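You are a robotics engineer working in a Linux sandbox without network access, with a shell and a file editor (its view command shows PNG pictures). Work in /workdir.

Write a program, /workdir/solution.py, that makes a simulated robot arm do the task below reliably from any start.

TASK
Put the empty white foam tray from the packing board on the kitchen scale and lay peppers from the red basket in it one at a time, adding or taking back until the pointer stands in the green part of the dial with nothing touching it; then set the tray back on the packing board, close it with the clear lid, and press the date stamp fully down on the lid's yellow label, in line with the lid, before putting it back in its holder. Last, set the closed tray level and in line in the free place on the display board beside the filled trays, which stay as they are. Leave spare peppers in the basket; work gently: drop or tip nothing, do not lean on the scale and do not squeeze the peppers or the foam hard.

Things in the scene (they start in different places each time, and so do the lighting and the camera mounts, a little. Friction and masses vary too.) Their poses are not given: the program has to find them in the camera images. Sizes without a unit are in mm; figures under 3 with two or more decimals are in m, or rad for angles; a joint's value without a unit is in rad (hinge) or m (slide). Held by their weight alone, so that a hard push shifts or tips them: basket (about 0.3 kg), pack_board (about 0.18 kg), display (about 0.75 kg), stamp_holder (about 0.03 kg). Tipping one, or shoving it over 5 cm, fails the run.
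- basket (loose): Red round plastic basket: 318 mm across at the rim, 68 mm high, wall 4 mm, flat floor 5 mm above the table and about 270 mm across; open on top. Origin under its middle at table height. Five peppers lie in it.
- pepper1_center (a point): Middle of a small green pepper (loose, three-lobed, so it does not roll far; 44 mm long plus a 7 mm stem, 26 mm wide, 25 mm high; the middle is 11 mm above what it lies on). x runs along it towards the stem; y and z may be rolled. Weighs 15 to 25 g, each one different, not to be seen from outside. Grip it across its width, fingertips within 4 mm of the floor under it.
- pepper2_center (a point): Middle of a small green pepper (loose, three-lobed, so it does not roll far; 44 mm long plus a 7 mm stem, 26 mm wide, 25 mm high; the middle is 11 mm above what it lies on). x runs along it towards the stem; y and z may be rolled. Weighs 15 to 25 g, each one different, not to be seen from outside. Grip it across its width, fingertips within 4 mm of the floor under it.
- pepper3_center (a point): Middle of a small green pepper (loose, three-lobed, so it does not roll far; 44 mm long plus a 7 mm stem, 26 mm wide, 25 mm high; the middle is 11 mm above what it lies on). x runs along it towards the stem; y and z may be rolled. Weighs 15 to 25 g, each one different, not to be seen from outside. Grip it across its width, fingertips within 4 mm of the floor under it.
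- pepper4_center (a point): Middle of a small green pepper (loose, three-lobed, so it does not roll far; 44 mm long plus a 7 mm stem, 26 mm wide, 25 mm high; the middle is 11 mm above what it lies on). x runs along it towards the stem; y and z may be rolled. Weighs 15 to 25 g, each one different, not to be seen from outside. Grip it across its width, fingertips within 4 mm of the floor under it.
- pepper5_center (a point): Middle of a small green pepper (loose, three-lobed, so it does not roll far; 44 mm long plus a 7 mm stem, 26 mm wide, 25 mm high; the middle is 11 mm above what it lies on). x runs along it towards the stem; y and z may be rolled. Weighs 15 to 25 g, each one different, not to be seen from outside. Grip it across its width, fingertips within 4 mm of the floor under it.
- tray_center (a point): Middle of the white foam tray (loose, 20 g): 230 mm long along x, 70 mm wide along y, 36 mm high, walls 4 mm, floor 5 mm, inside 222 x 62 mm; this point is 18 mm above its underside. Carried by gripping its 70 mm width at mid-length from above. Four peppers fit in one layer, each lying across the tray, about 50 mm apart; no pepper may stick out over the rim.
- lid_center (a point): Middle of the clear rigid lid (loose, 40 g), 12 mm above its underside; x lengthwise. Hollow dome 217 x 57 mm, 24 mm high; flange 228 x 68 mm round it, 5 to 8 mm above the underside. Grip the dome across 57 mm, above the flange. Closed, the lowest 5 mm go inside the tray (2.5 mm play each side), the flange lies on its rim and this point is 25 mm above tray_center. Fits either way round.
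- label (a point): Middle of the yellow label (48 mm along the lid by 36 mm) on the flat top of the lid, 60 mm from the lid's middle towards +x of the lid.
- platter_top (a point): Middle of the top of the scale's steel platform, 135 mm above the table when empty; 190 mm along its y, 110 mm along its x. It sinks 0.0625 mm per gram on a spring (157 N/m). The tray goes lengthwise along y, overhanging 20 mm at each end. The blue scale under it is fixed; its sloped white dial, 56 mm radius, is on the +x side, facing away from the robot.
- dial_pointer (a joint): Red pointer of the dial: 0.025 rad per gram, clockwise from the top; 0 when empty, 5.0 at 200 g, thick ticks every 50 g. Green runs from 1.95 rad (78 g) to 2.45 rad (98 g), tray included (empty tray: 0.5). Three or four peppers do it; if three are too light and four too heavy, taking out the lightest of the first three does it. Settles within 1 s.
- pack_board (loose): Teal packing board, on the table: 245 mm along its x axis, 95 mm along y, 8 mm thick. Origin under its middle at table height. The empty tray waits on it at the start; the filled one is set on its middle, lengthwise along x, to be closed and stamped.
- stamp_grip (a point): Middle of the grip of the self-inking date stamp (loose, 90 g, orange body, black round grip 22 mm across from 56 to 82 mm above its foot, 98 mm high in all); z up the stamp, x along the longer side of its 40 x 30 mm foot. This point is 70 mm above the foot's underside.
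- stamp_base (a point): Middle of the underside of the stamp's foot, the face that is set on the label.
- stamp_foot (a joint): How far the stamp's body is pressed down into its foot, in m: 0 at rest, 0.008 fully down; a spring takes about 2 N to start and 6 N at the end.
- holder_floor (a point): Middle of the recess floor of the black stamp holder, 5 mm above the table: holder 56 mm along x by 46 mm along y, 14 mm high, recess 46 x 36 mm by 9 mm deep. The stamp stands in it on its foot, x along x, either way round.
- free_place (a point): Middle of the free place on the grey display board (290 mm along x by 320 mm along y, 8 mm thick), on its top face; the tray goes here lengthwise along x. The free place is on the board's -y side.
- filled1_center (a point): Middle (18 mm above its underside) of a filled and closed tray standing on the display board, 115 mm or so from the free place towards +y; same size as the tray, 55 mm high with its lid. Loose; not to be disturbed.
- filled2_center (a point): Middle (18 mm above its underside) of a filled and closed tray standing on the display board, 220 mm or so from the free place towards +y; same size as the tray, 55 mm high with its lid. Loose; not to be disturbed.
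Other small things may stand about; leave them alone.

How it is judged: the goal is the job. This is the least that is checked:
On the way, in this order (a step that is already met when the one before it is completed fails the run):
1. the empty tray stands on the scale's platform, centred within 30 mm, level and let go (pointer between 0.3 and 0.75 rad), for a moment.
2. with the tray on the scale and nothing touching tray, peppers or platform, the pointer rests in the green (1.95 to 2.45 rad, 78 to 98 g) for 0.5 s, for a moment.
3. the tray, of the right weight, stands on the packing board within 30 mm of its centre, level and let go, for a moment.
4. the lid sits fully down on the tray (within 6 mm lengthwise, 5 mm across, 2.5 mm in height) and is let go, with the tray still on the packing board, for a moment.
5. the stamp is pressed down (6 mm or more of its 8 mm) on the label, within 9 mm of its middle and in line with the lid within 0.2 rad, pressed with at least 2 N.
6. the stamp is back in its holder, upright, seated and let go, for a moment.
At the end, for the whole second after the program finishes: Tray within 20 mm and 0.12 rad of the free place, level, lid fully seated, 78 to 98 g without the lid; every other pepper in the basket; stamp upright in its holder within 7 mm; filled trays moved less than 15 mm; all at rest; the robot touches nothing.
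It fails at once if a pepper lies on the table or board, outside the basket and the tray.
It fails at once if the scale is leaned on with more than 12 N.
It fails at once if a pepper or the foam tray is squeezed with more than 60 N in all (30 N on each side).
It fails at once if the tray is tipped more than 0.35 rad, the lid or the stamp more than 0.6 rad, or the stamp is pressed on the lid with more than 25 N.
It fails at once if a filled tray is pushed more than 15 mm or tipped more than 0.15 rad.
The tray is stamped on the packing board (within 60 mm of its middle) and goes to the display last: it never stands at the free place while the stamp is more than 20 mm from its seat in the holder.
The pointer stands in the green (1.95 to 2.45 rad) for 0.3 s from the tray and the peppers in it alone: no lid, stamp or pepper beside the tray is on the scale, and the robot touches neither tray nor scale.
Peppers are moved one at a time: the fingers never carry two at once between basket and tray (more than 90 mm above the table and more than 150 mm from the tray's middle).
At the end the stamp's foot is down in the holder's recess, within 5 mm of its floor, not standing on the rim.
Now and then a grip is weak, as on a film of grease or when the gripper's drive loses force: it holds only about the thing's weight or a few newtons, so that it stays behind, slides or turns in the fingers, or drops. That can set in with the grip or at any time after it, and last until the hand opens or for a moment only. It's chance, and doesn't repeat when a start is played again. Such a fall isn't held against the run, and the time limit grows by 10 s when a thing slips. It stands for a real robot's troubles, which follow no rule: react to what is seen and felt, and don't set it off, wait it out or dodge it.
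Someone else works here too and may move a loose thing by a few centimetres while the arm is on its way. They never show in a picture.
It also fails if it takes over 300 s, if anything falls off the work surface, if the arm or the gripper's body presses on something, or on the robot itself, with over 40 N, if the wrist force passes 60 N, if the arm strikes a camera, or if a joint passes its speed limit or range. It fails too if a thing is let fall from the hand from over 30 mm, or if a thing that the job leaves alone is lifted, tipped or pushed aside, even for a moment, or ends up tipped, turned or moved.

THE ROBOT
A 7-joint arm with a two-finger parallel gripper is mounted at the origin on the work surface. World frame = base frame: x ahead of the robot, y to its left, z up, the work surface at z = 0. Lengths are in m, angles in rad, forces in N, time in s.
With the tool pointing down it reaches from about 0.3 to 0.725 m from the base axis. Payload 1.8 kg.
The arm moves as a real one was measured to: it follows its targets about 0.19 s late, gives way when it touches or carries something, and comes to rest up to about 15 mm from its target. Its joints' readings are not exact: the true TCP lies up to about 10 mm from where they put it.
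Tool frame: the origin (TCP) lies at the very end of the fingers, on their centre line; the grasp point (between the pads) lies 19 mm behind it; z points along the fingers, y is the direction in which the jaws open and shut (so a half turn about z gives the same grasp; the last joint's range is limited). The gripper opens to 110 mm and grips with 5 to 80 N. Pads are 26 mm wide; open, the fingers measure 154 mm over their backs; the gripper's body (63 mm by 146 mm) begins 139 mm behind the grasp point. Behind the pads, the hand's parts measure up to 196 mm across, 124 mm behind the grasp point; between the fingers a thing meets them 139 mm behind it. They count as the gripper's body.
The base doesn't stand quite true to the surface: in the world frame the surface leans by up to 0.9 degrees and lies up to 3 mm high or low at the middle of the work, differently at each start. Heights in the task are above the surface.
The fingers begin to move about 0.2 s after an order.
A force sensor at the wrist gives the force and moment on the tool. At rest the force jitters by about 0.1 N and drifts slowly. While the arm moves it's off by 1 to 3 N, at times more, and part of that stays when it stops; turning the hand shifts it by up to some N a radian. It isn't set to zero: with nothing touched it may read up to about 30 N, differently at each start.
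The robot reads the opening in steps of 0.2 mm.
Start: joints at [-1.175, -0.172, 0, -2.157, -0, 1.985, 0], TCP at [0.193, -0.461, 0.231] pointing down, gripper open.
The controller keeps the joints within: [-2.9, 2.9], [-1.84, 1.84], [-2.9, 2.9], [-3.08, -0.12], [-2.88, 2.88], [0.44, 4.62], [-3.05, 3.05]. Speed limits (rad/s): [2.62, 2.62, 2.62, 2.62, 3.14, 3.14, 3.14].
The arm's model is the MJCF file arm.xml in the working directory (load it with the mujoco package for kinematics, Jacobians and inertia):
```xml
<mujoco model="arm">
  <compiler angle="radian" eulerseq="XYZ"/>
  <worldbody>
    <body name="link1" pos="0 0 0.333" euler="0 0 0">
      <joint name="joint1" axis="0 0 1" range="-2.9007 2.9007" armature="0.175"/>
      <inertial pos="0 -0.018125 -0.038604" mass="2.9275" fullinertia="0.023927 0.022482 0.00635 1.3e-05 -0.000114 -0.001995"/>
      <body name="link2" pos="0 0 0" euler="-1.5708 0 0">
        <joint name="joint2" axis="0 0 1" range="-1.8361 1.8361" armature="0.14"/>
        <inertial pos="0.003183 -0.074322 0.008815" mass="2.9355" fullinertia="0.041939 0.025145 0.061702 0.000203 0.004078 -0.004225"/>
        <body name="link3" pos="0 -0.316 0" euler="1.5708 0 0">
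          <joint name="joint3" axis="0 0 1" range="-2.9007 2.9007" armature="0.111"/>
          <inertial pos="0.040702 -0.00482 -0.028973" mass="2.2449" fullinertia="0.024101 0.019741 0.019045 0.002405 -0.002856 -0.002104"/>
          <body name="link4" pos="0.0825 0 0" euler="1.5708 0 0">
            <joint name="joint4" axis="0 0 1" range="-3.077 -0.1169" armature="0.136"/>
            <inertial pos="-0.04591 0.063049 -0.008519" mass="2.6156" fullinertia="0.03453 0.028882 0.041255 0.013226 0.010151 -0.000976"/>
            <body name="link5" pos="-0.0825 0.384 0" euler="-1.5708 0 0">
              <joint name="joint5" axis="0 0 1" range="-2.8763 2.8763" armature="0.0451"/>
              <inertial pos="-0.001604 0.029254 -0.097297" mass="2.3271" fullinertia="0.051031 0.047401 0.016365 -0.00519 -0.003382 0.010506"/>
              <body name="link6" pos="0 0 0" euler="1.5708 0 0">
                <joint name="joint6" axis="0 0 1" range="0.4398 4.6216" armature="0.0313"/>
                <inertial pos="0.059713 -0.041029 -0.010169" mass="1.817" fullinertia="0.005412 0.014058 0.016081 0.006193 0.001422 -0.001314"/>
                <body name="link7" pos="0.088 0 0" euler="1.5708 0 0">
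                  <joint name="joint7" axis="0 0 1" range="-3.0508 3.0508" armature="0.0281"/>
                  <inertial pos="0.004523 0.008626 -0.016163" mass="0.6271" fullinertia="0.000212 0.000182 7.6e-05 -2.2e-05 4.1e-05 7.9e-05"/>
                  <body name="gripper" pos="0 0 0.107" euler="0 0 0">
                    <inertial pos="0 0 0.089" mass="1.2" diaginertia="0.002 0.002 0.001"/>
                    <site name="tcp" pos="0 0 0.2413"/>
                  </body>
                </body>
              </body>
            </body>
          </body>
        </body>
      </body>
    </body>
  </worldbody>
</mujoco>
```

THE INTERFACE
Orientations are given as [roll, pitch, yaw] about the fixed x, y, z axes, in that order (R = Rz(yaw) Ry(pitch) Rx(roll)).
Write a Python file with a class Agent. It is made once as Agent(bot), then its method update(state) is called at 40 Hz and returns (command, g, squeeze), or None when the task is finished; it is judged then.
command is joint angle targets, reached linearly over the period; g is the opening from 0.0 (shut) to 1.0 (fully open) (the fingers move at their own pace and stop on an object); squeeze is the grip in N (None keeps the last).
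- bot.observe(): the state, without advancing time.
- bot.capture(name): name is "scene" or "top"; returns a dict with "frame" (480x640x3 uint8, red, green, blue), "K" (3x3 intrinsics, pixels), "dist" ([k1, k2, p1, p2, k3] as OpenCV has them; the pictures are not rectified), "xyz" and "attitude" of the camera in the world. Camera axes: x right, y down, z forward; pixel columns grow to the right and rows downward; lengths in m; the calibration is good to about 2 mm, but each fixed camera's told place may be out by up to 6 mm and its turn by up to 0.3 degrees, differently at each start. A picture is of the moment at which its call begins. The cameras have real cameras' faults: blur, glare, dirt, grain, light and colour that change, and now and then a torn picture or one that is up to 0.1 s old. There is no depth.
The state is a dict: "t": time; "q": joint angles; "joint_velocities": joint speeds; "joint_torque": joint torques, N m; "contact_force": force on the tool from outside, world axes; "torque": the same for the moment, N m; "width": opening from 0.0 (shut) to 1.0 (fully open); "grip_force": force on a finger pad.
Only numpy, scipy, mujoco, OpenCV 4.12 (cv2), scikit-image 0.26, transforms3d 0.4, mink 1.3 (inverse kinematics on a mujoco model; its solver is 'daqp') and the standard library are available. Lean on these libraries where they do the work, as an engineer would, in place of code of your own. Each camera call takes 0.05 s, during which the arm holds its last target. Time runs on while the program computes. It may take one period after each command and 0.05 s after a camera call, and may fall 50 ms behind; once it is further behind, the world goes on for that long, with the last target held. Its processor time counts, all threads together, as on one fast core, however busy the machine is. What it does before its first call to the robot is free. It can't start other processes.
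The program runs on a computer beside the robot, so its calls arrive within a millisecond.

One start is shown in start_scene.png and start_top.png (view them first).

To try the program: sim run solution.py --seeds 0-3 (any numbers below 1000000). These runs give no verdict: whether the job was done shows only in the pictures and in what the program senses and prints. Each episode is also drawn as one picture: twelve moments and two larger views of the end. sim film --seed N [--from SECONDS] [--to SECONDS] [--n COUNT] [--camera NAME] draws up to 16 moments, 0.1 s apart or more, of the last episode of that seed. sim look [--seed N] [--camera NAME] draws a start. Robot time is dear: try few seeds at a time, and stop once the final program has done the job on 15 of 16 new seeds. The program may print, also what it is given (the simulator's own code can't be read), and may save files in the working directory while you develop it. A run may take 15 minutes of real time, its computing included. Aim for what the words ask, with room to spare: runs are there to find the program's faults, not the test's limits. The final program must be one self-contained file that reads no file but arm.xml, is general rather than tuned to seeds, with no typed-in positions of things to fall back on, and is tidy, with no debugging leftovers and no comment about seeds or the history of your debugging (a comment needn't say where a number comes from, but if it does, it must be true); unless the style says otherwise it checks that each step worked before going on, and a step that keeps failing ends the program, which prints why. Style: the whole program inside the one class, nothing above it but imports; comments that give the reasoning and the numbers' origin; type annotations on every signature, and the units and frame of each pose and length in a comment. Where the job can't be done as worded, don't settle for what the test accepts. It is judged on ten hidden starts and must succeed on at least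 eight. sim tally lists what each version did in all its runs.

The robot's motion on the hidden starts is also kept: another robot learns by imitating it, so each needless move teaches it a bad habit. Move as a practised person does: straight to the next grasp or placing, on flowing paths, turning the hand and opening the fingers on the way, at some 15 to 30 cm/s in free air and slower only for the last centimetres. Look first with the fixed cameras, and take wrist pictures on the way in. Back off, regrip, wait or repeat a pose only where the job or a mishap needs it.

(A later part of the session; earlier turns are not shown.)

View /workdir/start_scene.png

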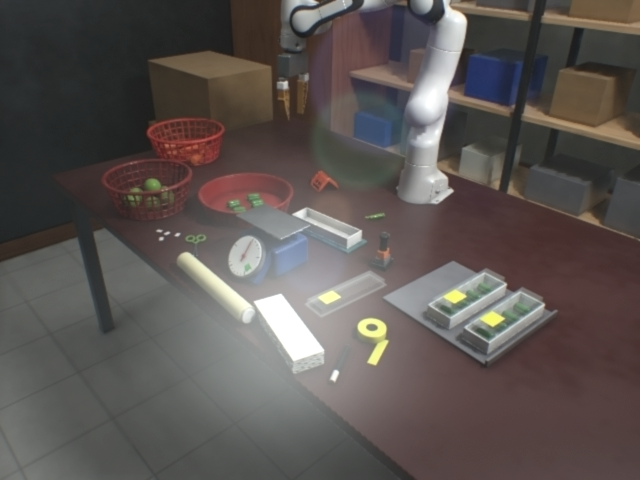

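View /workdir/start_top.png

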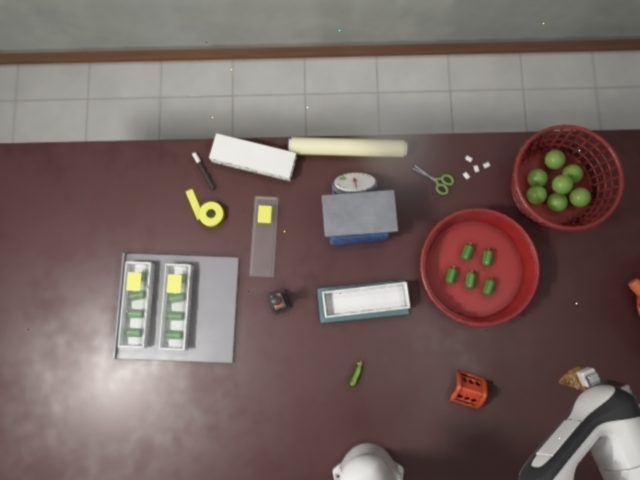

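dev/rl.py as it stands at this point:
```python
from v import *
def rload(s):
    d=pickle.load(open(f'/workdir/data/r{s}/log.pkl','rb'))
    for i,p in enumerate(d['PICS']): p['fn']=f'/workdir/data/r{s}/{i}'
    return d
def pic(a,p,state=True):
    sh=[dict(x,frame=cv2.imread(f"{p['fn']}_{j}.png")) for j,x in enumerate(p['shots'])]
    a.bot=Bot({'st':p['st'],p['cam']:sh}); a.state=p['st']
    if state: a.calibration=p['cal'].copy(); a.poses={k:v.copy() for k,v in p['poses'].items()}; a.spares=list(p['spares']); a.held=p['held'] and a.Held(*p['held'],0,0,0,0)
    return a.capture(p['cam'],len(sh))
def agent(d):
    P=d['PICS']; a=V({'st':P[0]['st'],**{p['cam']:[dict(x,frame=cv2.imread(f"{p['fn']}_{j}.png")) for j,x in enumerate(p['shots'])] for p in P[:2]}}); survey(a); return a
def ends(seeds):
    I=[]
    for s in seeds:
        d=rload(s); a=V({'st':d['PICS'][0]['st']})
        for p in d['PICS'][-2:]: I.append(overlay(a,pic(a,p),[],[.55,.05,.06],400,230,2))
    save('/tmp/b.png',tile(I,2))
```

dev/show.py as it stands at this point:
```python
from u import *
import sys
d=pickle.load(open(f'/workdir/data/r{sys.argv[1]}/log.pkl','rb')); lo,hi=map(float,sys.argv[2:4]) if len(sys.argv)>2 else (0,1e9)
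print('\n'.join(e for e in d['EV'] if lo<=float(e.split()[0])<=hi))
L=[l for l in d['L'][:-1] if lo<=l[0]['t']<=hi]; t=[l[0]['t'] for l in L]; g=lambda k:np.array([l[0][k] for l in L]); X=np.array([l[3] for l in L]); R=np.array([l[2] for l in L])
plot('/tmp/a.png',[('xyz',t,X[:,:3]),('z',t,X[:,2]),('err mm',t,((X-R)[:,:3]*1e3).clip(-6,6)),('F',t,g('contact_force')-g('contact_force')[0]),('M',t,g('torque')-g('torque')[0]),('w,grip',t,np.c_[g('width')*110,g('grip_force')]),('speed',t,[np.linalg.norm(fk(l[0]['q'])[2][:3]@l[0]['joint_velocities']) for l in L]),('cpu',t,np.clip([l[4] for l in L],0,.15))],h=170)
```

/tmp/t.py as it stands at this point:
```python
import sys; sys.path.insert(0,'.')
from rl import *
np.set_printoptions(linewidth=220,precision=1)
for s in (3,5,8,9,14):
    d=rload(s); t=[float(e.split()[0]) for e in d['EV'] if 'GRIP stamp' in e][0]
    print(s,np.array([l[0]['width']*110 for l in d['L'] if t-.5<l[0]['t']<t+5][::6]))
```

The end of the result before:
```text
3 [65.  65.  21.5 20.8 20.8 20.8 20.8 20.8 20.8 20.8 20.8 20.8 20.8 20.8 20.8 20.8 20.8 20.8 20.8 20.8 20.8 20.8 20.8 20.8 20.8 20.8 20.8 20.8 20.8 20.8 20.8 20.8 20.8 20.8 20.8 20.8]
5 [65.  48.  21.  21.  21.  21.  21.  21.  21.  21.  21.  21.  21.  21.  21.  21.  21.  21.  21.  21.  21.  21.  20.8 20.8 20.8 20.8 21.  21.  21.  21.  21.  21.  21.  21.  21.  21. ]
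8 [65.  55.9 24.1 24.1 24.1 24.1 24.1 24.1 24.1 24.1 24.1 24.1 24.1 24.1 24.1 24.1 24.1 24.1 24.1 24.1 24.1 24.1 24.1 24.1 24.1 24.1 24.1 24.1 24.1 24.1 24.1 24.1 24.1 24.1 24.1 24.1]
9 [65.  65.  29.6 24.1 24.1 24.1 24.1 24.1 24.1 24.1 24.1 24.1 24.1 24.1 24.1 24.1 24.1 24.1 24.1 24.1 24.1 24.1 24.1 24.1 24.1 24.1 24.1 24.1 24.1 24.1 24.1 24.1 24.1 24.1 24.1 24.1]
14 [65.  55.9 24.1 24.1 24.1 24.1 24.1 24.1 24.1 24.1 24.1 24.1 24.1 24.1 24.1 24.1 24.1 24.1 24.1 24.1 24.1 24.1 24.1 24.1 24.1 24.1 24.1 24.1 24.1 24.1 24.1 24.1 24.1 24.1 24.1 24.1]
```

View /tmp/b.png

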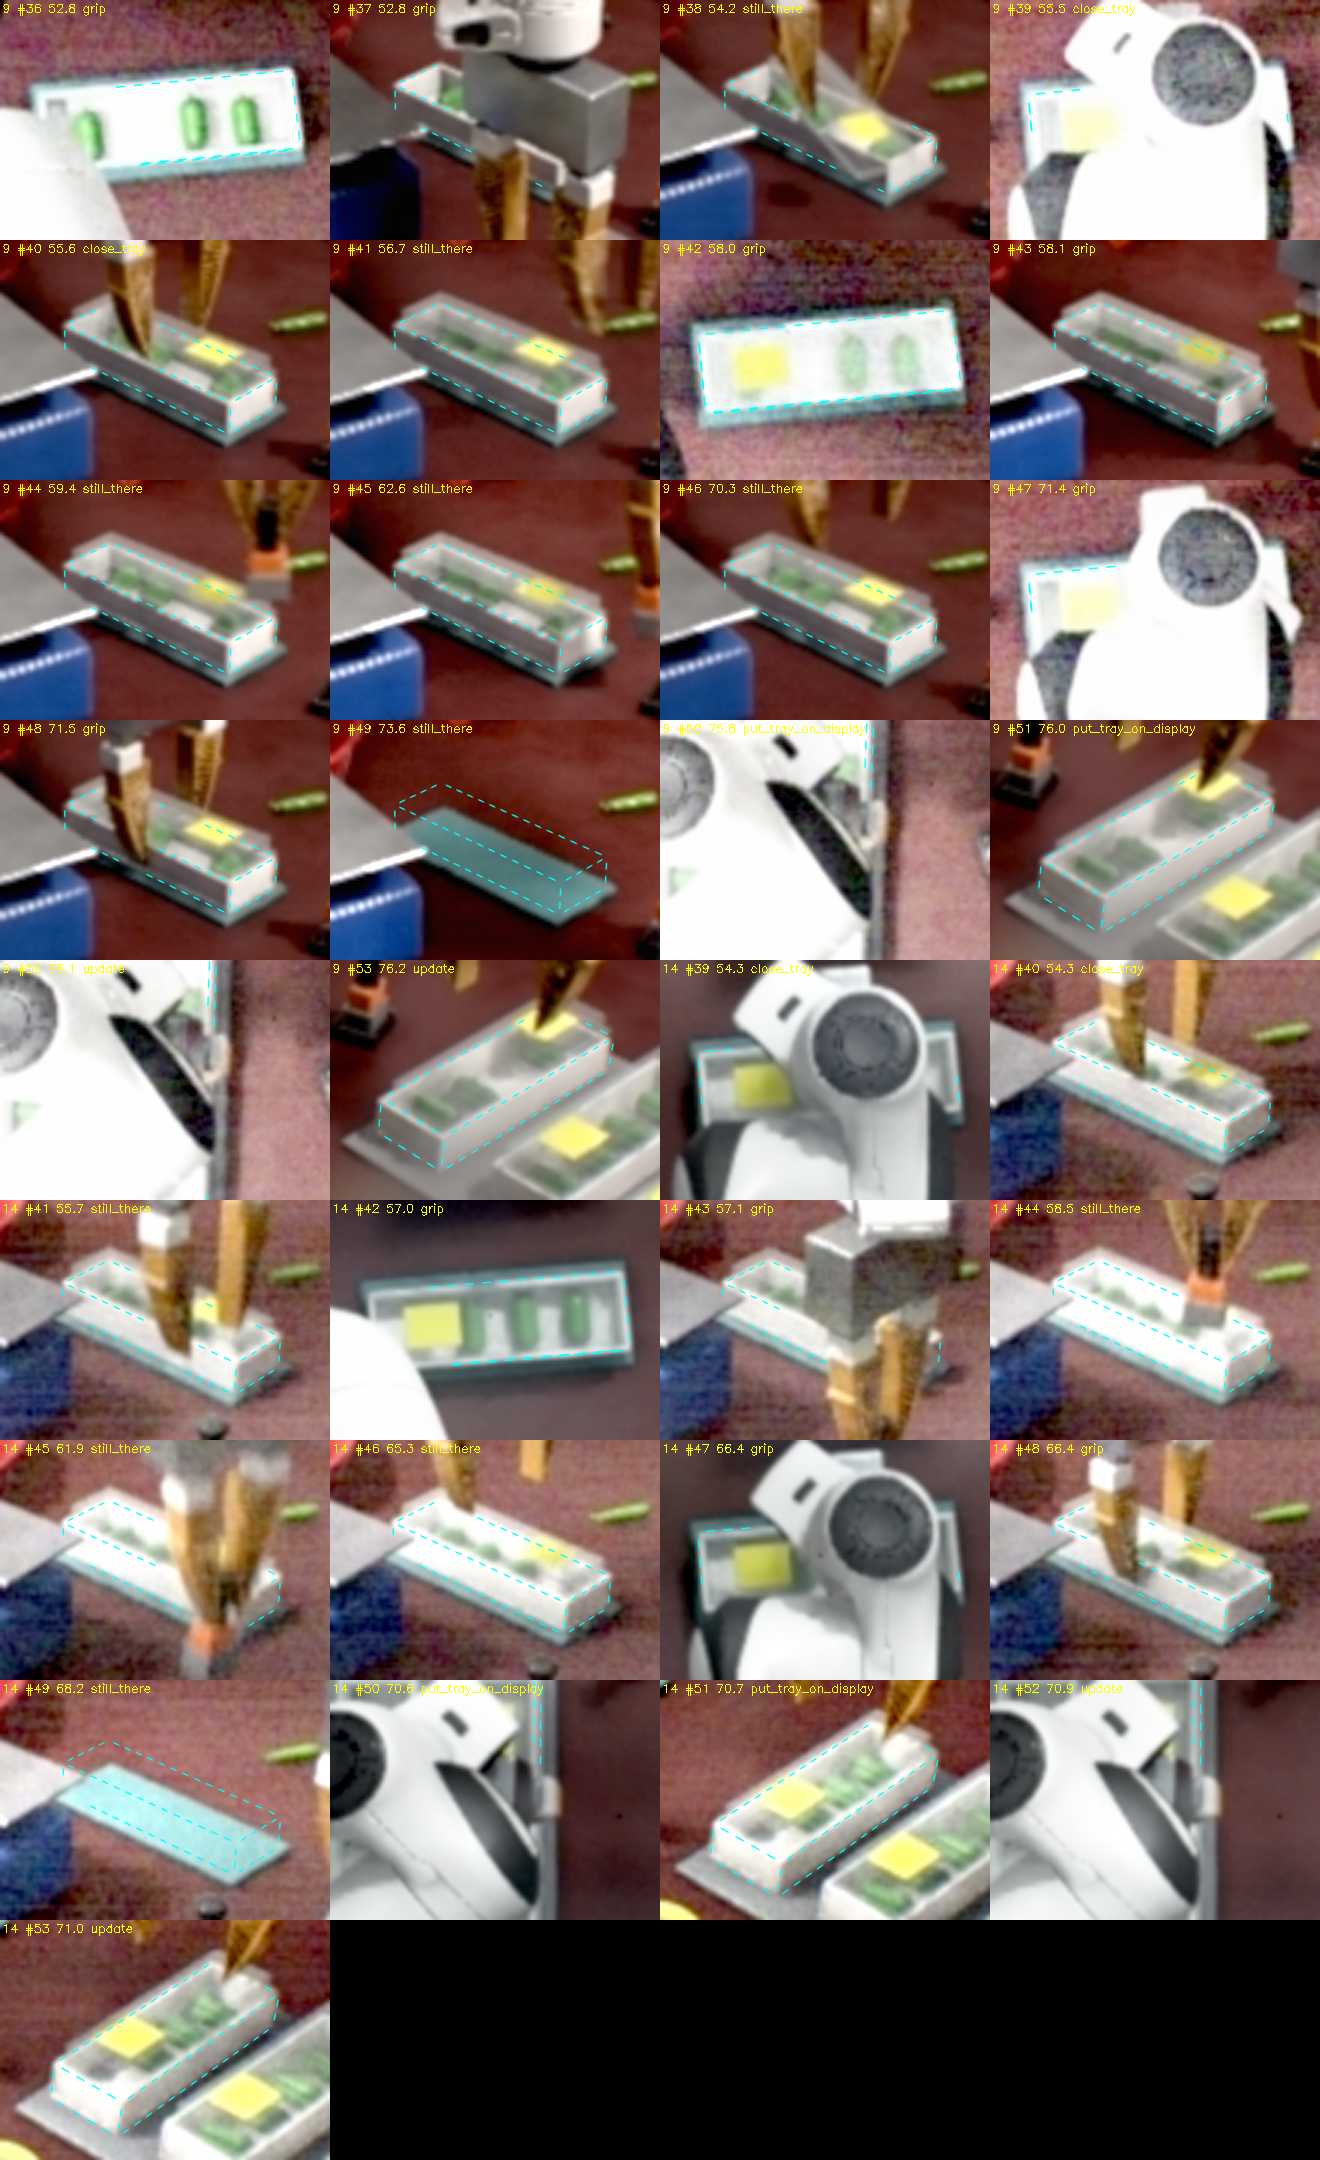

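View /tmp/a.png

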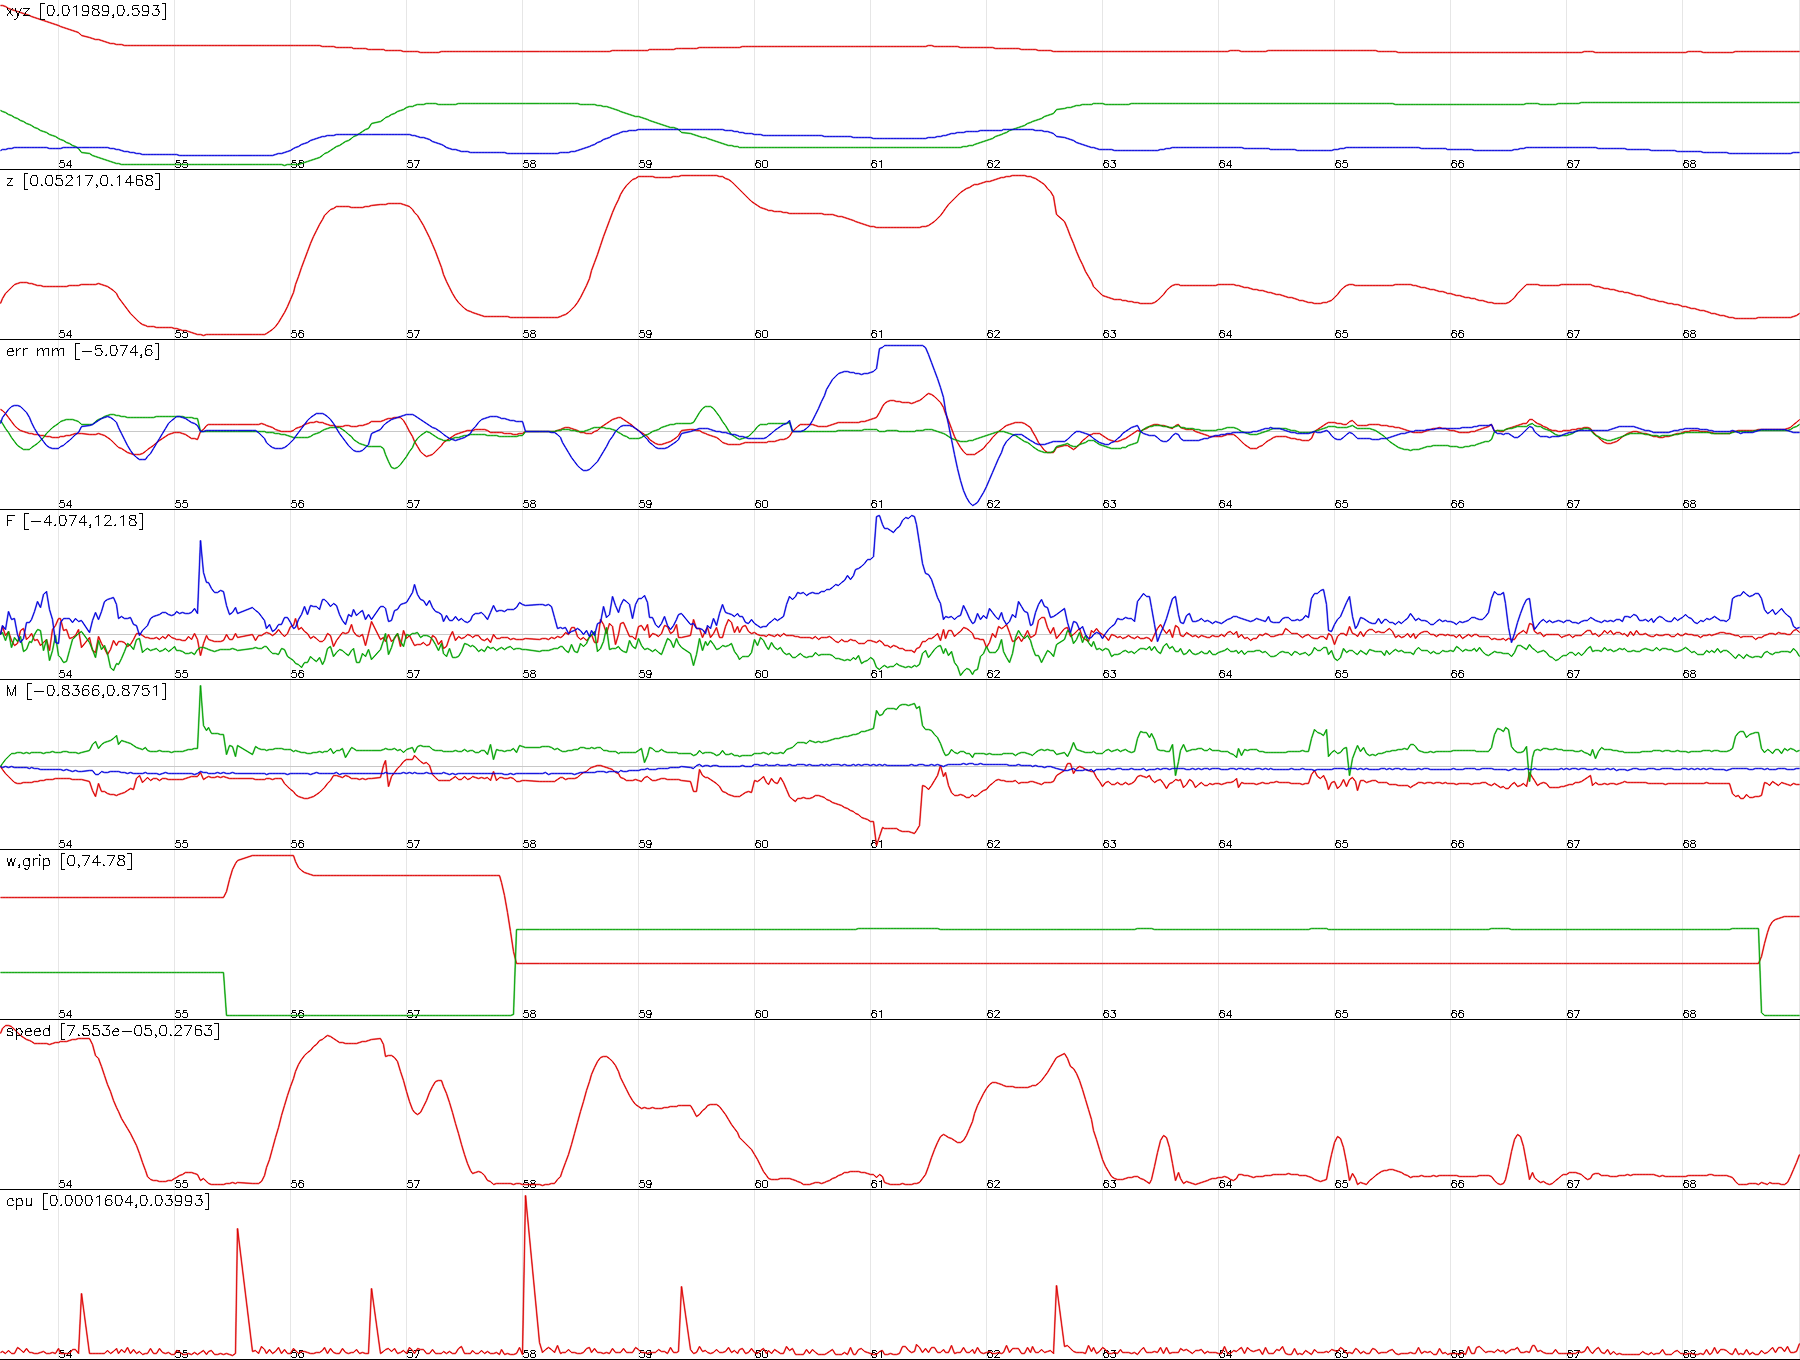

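```bash
cd /workdir/dev && export OMP_NUM_THREADS=1 && cat > lab.py <<'E'
import sys
from rl import *
np.set_printoptions(linewidth=220,precision=1)
for s in map(int,sys.argv[1:]):
    d=rload(s); a=V({'st':d['PICS'][0]['st']}); P=d['PICS']
    t=[float(e.split()[0]) for e in d['EV'] if 'GRIP stamp' in e][0]
    i=[i for i,p in enumerate(P) if p['why']=='grip' and p['st']['t']<t+.1][-2]
    pics=[pic(a,P[i]),pic(a,P[i+1])]; tray=a.poses['tray']
    Y=[]
    for c in pics:
        r,g,b=cv2.split(c.pixels); Y.append(replace(c,pixels=cv2.merge([np.minimum(r,g)-b]*3),directions=None))
    lab=a.compose(tray,[.06*np.sign(a.relative(tray,a.poses['stand'])[0]),0,.055,0])
    f=a.fit(Y,'label',lab,slack=4,freedom=(.01,.01,.01,.1)); ft=a.fit(pics,'tray',tray,freedom=(.01,.01,.01,.1)); f0=a.fit(pics,'tray',tray); f1=a.fit(Y[:1],'label',lab,slack=4)
    print(s,tray[3].round(2),'label',a.relative(lab,f.pose)*1e3,'top only',a.relative(lab,f1.pose)*1e3,'tray',a.relative(tray,ft.pose)*1e3,a.relative(tray,f0.pose)*1e3,[e.split(None,2)[2] for e in d['EV'] if 'TOUCH' in e])
E
python lab.py 3 5 8 9 14; python show.py 9 54.3 55.9 >/dev/null
```

View /workdir/pics/film_40_9.png

View /tmp/a.png

```text
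3 -1.54 label [ -1.   -0.3   0.4 -12.6] top only [ -1.1  -0.3   0.  -13.9] tray [-0.1 -3.7  2.7  9.1] [ 0.5 -3.9  0.   6.7] ['0.42', '-1.42', 'board -1.81', 'tray 0.11', 'tray -1.3', 'holder -0.16', 'display 0.52']
5 1.5 label [ -0.7  -1.4  -0.4 -81.4] top only [  -0.7   -1.5   -0.  -102.1] tray [-2.1  3.7 -1.8  1.4] [-1.7  3.5 -0.   1.4] ['-2.97', '-1.69', 'board -6.6', 'tray -0.14', 'tray -2.04', 'holder -0.09', 'display 0.34']
8 -1.67 label [-2.2 -0.5 -6.5 23.7] top only [ -1.2  -0.8   0.  -24.4] tray [ 1.8 -3.2  0.3  6.1] [ 1.8 -3.3  0.   6.1] ['1.26', 'board -1.15', 'board -0.55', 'tray 0.1', 'tray -0.19', 'holder -0.28', 'display -0.15']
9 -1.5 label [-1.2 -0.2  2.  54.5] top only [-1.4  0.2 -0.  39.2] tray [ 5.9 -6.6 -1.3 -0.7] [ 6.4 -7.  -0.  -1.3] ['1.41', '-1.03', 'board -1.32', 'tray 1.43', 'tray 3.52', 'holder 8.47', '8.54', '8.5', '-0.39', 'display 0.96']
14 -1.47 label [ 0.7 -0.2 -0.3 10.6] top only [ 0.7 -0.3 -0.  16. ] tray [ 4.1 -4.4 -0.7 -2.2] [ 3.3 -4.   0.  -1.9] ['2.65', '-0.9', 'board -1.54', 'tray 0.27', 'tray -1.09', 'holder -0.09', 'display 0.07']
```

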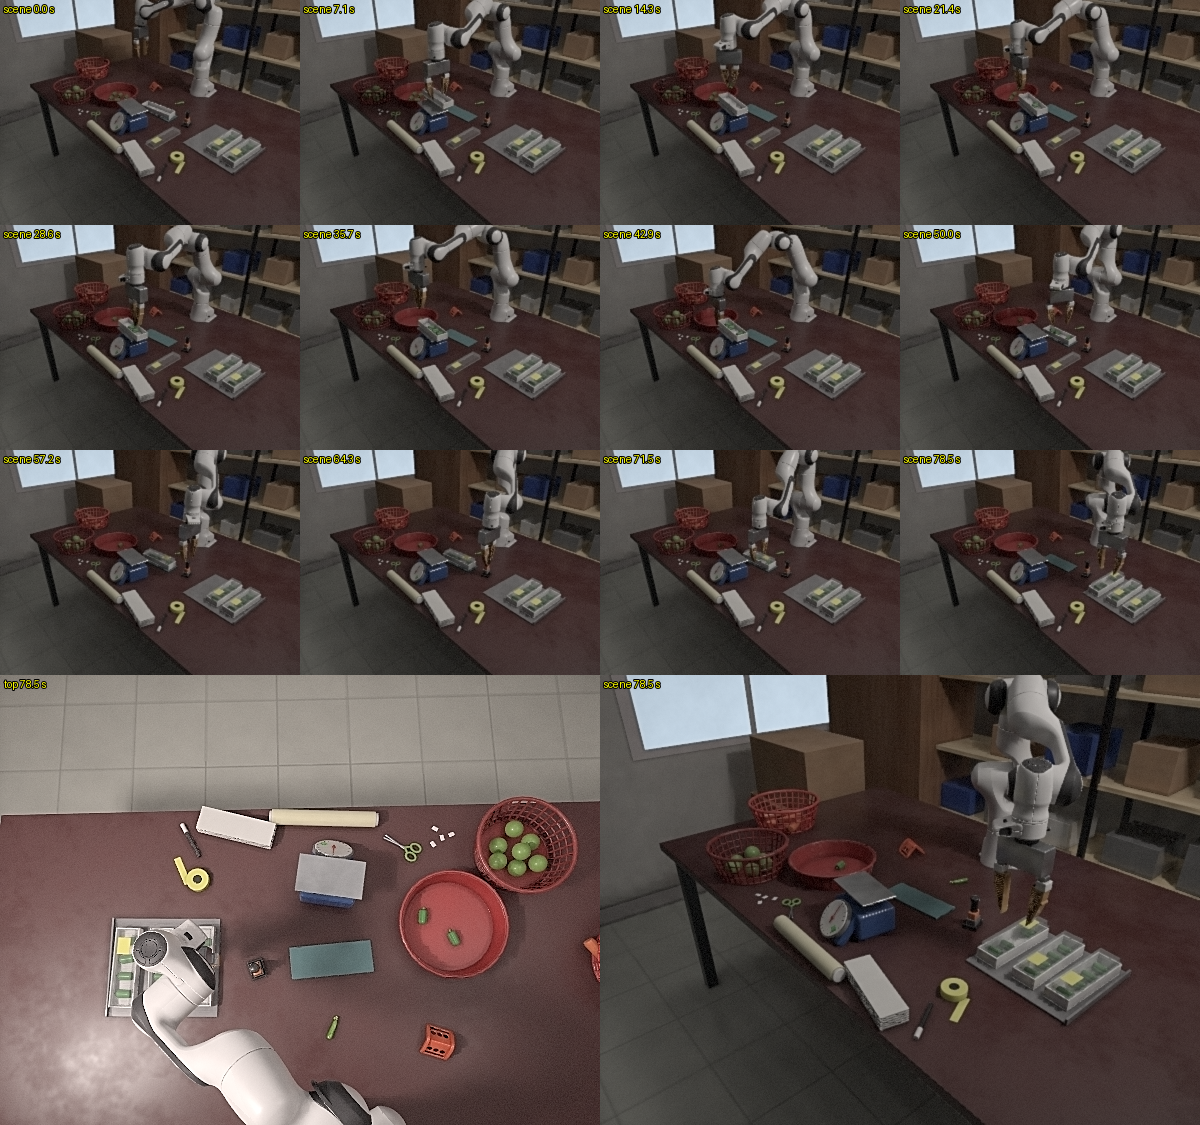

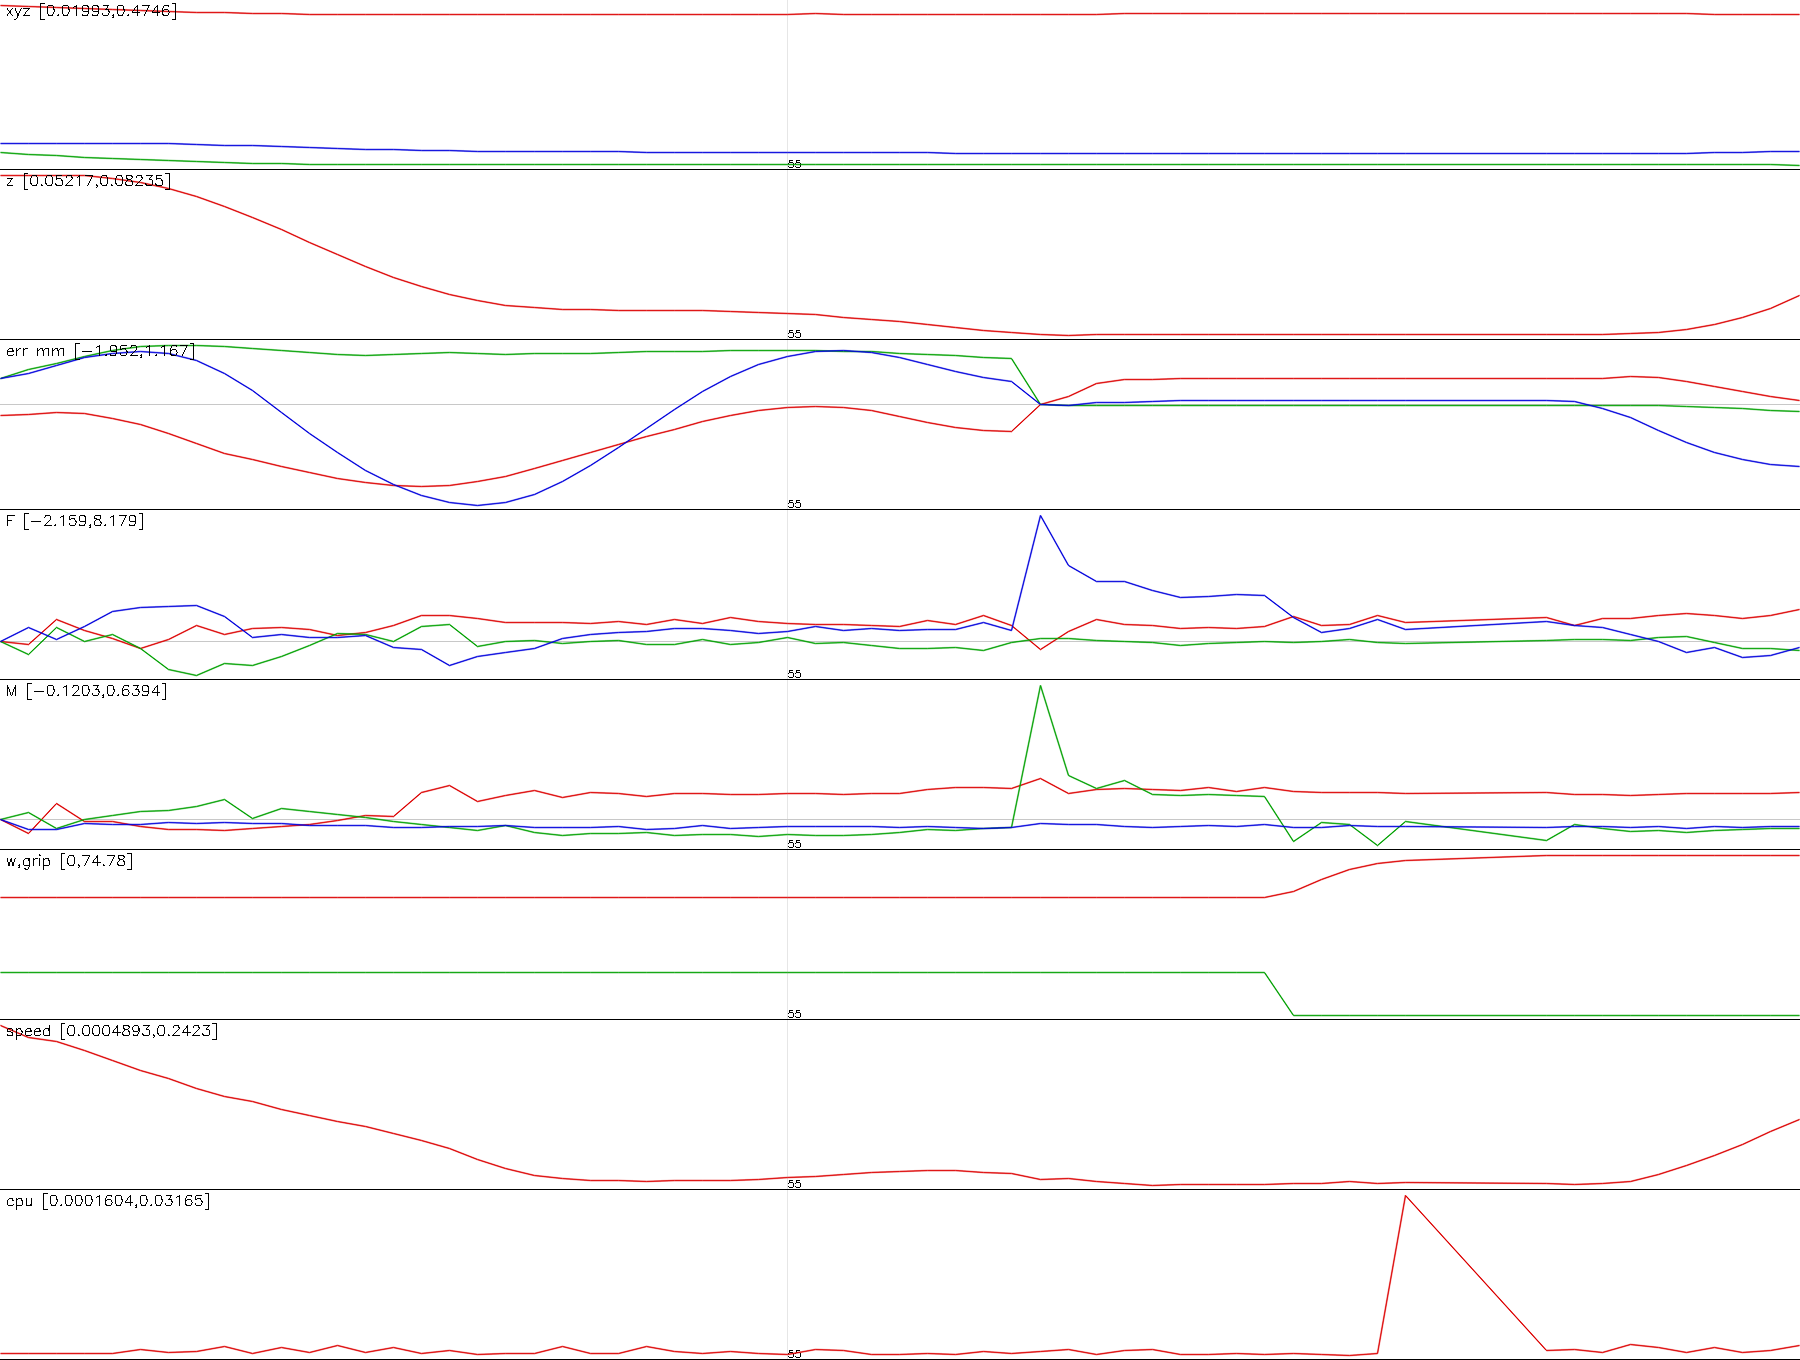

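```bash
cd /workdir/dev && export OMP_NUM_THREADS=1 && cat > hz.py <<'E'
import sys
from rl import *
np.set_printoptions(linewidth=220,precision=1)
for s in map(int,sys.argv[1:]):
    d=rload(s); a=V({'st':d['PICS'][0]['st']}); P=d['PICS']; L=d['L']; T=np.array([l[0]['t'] for l in L]); G=np.array([l[0]['grip_force'] for l in L]); W=np.array([l[0]['width']*110 for l in L])
    on=G>.3; e=np.flatnonzero(np.diff(on.astype(int))); print('seed',s)
    for i,j in zip(e[::2],e[1::2]):
        if j-i<40 or 21.5<W[i+4]<23.8: continue
        o=[]
        for cal in (P[2]['cal'],P[-1]['cal']):
            a.calibration=cal; A,B=a.tool_pose(L[i+4][0]['q']),a.tool_pose(L[j-2][0]['q']); o.append((B-A)[2]*1e3)
        B2=a.tool_pose(L[j+6][0]['q'])
        print('  w%.1f'%W[i+4],A[:3]*1e3,'%.2f'%A[3],'->',B[:3]*1e3,'%.3f'%B[3],'dz',np.array(o),'spring',(B2-B)[:3]*1e3,'F',L[j-2][0]['contact_force']-L[j+6][0]['contact_force'])
E
python hz.py 3 4 5 7 8 9 11 14
```

```text
seed 3
  w68.8 [444.4  31.7  14.6] -1.60 -> [643.6  28.6 139.7] -1.735 dz [126.8 125.1] spring [-0.1 -0.  -0.3] F [ 0.1  0.  -0.1]
  w68.8 [642.7  26.1 136.9] 1.41 -> [451.1  30.8  14.8] 1.601 dz [-123.6 -122.1] spring [-0.6 -0.1 -0.6] F [ 0.7  0.2 -0.7]
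  w54.5 [436.2 282.2  10.6] 0.07 -> [451.4  34.1  50. ] 1.605 dz [38.7 39.4] spring [-0.2 -0.  -0.1] F [0.1 0.1 0.2]
  w20.8 [618.4 274.7  62.1] 1.61 -> [619.6 275.   62.1] 1.605 dz [-0. -0.] spring [-0.  0. -0.] F [-0.1  0.   0.1]
  w68.8 [450.9  31.8  15.9] 1.60 -> [463.3 398.1  16.9] -0.046 dz [2.5 1. ] spring [-0.2 -0.1 -0.2] F [ 0.5  0.4 -0.6]
seed 4
  w69.0 [432.3   9.5   8.8] -1.52 -> [662.7  33.7 136.1] -1.682 dz [128.1 127.3] spring [0.  0.2 0. ] F [-0.2  0.1 -0.3]
  w68.8 [662.1  32.8 137.9] 1.46 -> [453.1  14.3  16.4] 1.589 dz [-122.1 -121.5] spring [-0.  0. -0.] F [-0.2 -0.   2.1]
Traceback (most recent call last):
  File "/workdir/dev/hz.py", line 12, in <module>
    B2=a.tool_pose(L[j+6][0]['q'])
                   ~^^^^^
IndexError: list index out of range
```

```bash
cd /workdir/dev && export OMP_NUM_THREADS=1 && sed -i 's/L\[j+6\]/L[min(j+6,len(L)-1)]/g' hz.py; python hz.py 4 5 7 8 9 11 14
```

```text
seed 4
  w69.0 [432.3   9.5   8.8] -1.52 -> [662.7  33.7 136.1] -1.682 dz [128.1 127.3] spring [0.  0.2 0. ] F [-0.2  0.1 -0.3]
  w68.8 [662.1  32.8 137.9] 1.46 -> [453.1  14.3  16.4] 1.589 dz [-122.1 -121.5] spring [-0.  0. -0.] F [-0.2 -0.   2.1]
  w54.5 [614.2 265.5  10.4] 0.07 -> [452.3  25.6  49.2] 1.587 dz [37.8 38.8] spring [-0. -0.  0.] F [ 0.1 -0.2  2.1]
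seed 5
  w68.6 [440.   16.9  17.3] -1.71 -> [440.2  16.5  17.5] -1.714 dz [0.1 0.1] spring [-0. -0. -0.] F [-0.1 -0.2 -0.1]
  w68.8 [437.4  12.6  16.4] -1.71 -> [679.4  41.8 142.3] -1.491 dz [126.4 125.9] spring [-0.1 -0.  -0.5] F [0.1 0.  0.2]
  w68.8 [679.2  35.6 137.6] -1.50 -> [445.3  11.2   9. ] -1.645 dz [-129.1 -128.6] spring [-0.  0.  0.] F [ 0.1 -0.   0. ]
  w54.2 [443.5 250.2  10.9] -0.06 -> [446.9  16.1  50.3] 1.507 dz [38.7 39.4] spring [-0.1 -0.  -0.1] F [ 0.2 -0.  -0.1]
  w21.0 [618.  275.6  62.8] 1.51 -> [618.5 275.5  63. ] 1.506 dz [0.2 0.2] spring [-0.2 -0.1 -0.2] F [-0.4 -0.  -1.3]
  w68.8 [445.9  13.6  15.8] 1.50 -> [435.9 392.   16.5] -0.056 dz [1.8 0.7] spring [-0.2 -0.2 -0.2] F [ 0.1  0.5 -0.6]
seed 7
  w68.8 [453.5   1.2  14.8] -1.75 -> [664.1  37.2 139.9] -1.572 dz [126.8 125.1] spring [-0.1  0.1 -0.4] F [ 0.1 -0.1  0.3]
  w68.8 [663.4  40.3 136.7] 1.57 -> [450.9   1.8  14.5] 1.496 dz [-123.9 -122.1] spring [ 0. -0. -0.] F [-0.4 -0.1  2. ]
  w54.7 [451.2 235.6  11.5] 0.08 -> [450.8   1.   51.2] 1.500 dz [39.5 39.7] spring [0. 0. 0.] F [ 0.1 -0.1  1. ]
seed 8
  w68.8 [445.1  -7.6  12.2] -1.60 -> [662.1  21.9 137.8] -1.539 dz [127.5 125.6] spring [ 0.1  0.1 -0.1] F [ 0.3  0.  -0.1]
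  w68.8 [659.8  36.5 136.7] 1.60 -> [448.9   9.7  14.6] 1.469 dz [-124.  -122.2] spring [-0.  0. -0.] F [-0.1 -0.1  1.4]
  w68.3 [442.2 -13.4  19.1] 1.47 -> [442.2 -13.4  19.1] 1.468 dz [-0. -0.] spring [-1.1  0.1 -0.8] F [ 0.4 -0.   0.6]
  w68.8 [443.3   9.7  14.4] 1.45 -> [660.5  36.  137.5] 1.604 dz [125.1 123.1] spring [-0.   0.  -0.2] F [ 0.1 -0.1 -0.4]
  w68.8 [659.9  35.9 136.4] -1.54 -> [448.9   8.3  14.3] -1.675 dz [-124.1 -122.2] spring [-0. -0. -0.] F [-0.7  0.1  2.2]
  w54.7 [623.8 273.4   9.6] 0.11 -> [448.1  -3.1  48.9] 1.467 dz [36.8 39.3] spring [ 0. -0.  0.] F [-0.5 -0.1  0.7]
  w24.1 [425.  278.3  62.3] 1.47 -> [426.1 278.4  62. ] 1.466 dz [-0.3 -0.3] spring [0.1 0.  0.1] F [-0.6  0.2  1.8]
  w68.8 [449.2   9.   15.7] 1.47 -> [469.2 396.7  15.5] -0.004 dz [ 1.8 -0.1] spring [ 0. -0.  0.] F [-0.2  0.1  1.1]
seed 9
  w68.6 [458.5  19.1  16.5] -1.41 -> [672.   25.1 143. ] -1.731 dz [125.9 126.4] spring [ 0.1 -0.  -0. ] F [ 0.1 -0.1  0.2]
  w68.8 [670.5  14.5 137.6] 1.41 -> [450.2  11.2  15.3] 1.644 dz [-121.7 -122.2] spring [ 0. -0. -0.] F [-0.2  0.   0.8]
  w54.7 [609.6 240.2  11.7] 0.02 -> [449.4  20.   52.3] 1.645 dz [41.7 40.6] spring [-0.  0. -0.] F [-0.7 -0.2  1.6]
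  w24.1 [425.8 238.6  62.6] 1.64 -> [425.2 243.   62.2] -1.495 dz [-0.4 -0.4] spring [0.1 0.  0.1] F [-0.7 -0.3  1.8]
  w68.8 [449.8  13.8  15.7] -1.50 -> [444.7 402.1  16.7] -0.030 dz [-1.  1.] spring [0. 0. 0.] F [-0.  -0.   0.9]
seed 11
  w68.6 [453.9   3.5  17.4] -1.54 -> [652.   34.1 142.2] -1.731 dz [126.1 124.8] spring [-0.1  0.  -0.5] F [-0.2  0.1  0.3]
  w68.8 [651.1  30.3 136.9] 1.42 -> [448.8   0.9  14.7] 1.659 dz [-123.6 -122.2] spring [ 0. -0. -0.] F [-0.4  0.1  1.6]
  w54.0 [619.  264.6  12.5] -0.08 -> [620.1 265.5  12.6] -0.079 dz [0.1 0.1] spring [-0.   0.3  0.1] F [-0.2 -0.2 -0.2]
  w54.2 [619.5 264.9  11.5] -0.08 -> [619.5 265.9  11.4] -0.080 dz [-0. -0.] spring [-0.1  0.2 -0.1] F [ 0.2 -0.2  0.5]
  w54.2 [619.1 265.4  10.8] -0.08 -> [618.9 266.5  10.8] -0.080 dz [-0. -0.] spring [-0. -0. -0.] F [-0.  -0.1  0.1]
seed 14
  w68.8 [446.2  34.7  14.9] -1.41 -> [680.7   0.6 140.3] -1.402 dz [126.8 125.4] spring [-0.1  0.  -0.3] F [0.2 0.2 0.1]
  w68.8 [682.2  -9.3 137.3] -1.40 -> [455.1  27.   15. ] -1.468 dz [-123.7 -122.3] spring [-0. -0. -0.] F [-0.4 -0.1  1.6]
  w54.7 [446.2 238.3  11.3] -0.08 -> [454.   38.1  50.4] 1.677 dz [39.7 39.1] spring [0. 0. 0.] F [-0.   0.1 -0.2]
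  w24.1 [627.9 275.1  62.8] 1.68 -> [628.1 275.   62.7] 1.678 dz [-0.1 -0.1] spring [ 0. -0.  0.] F [-0.1 -0.2  1.5]
  w68.8 [454.7  26.4  15.5] 1.67 -> [458.5 405.   15.7] 0.041 dz [-0.9  0.2] spring [-0.  0.  0.] F [-0.  -0.1  0.6]
```

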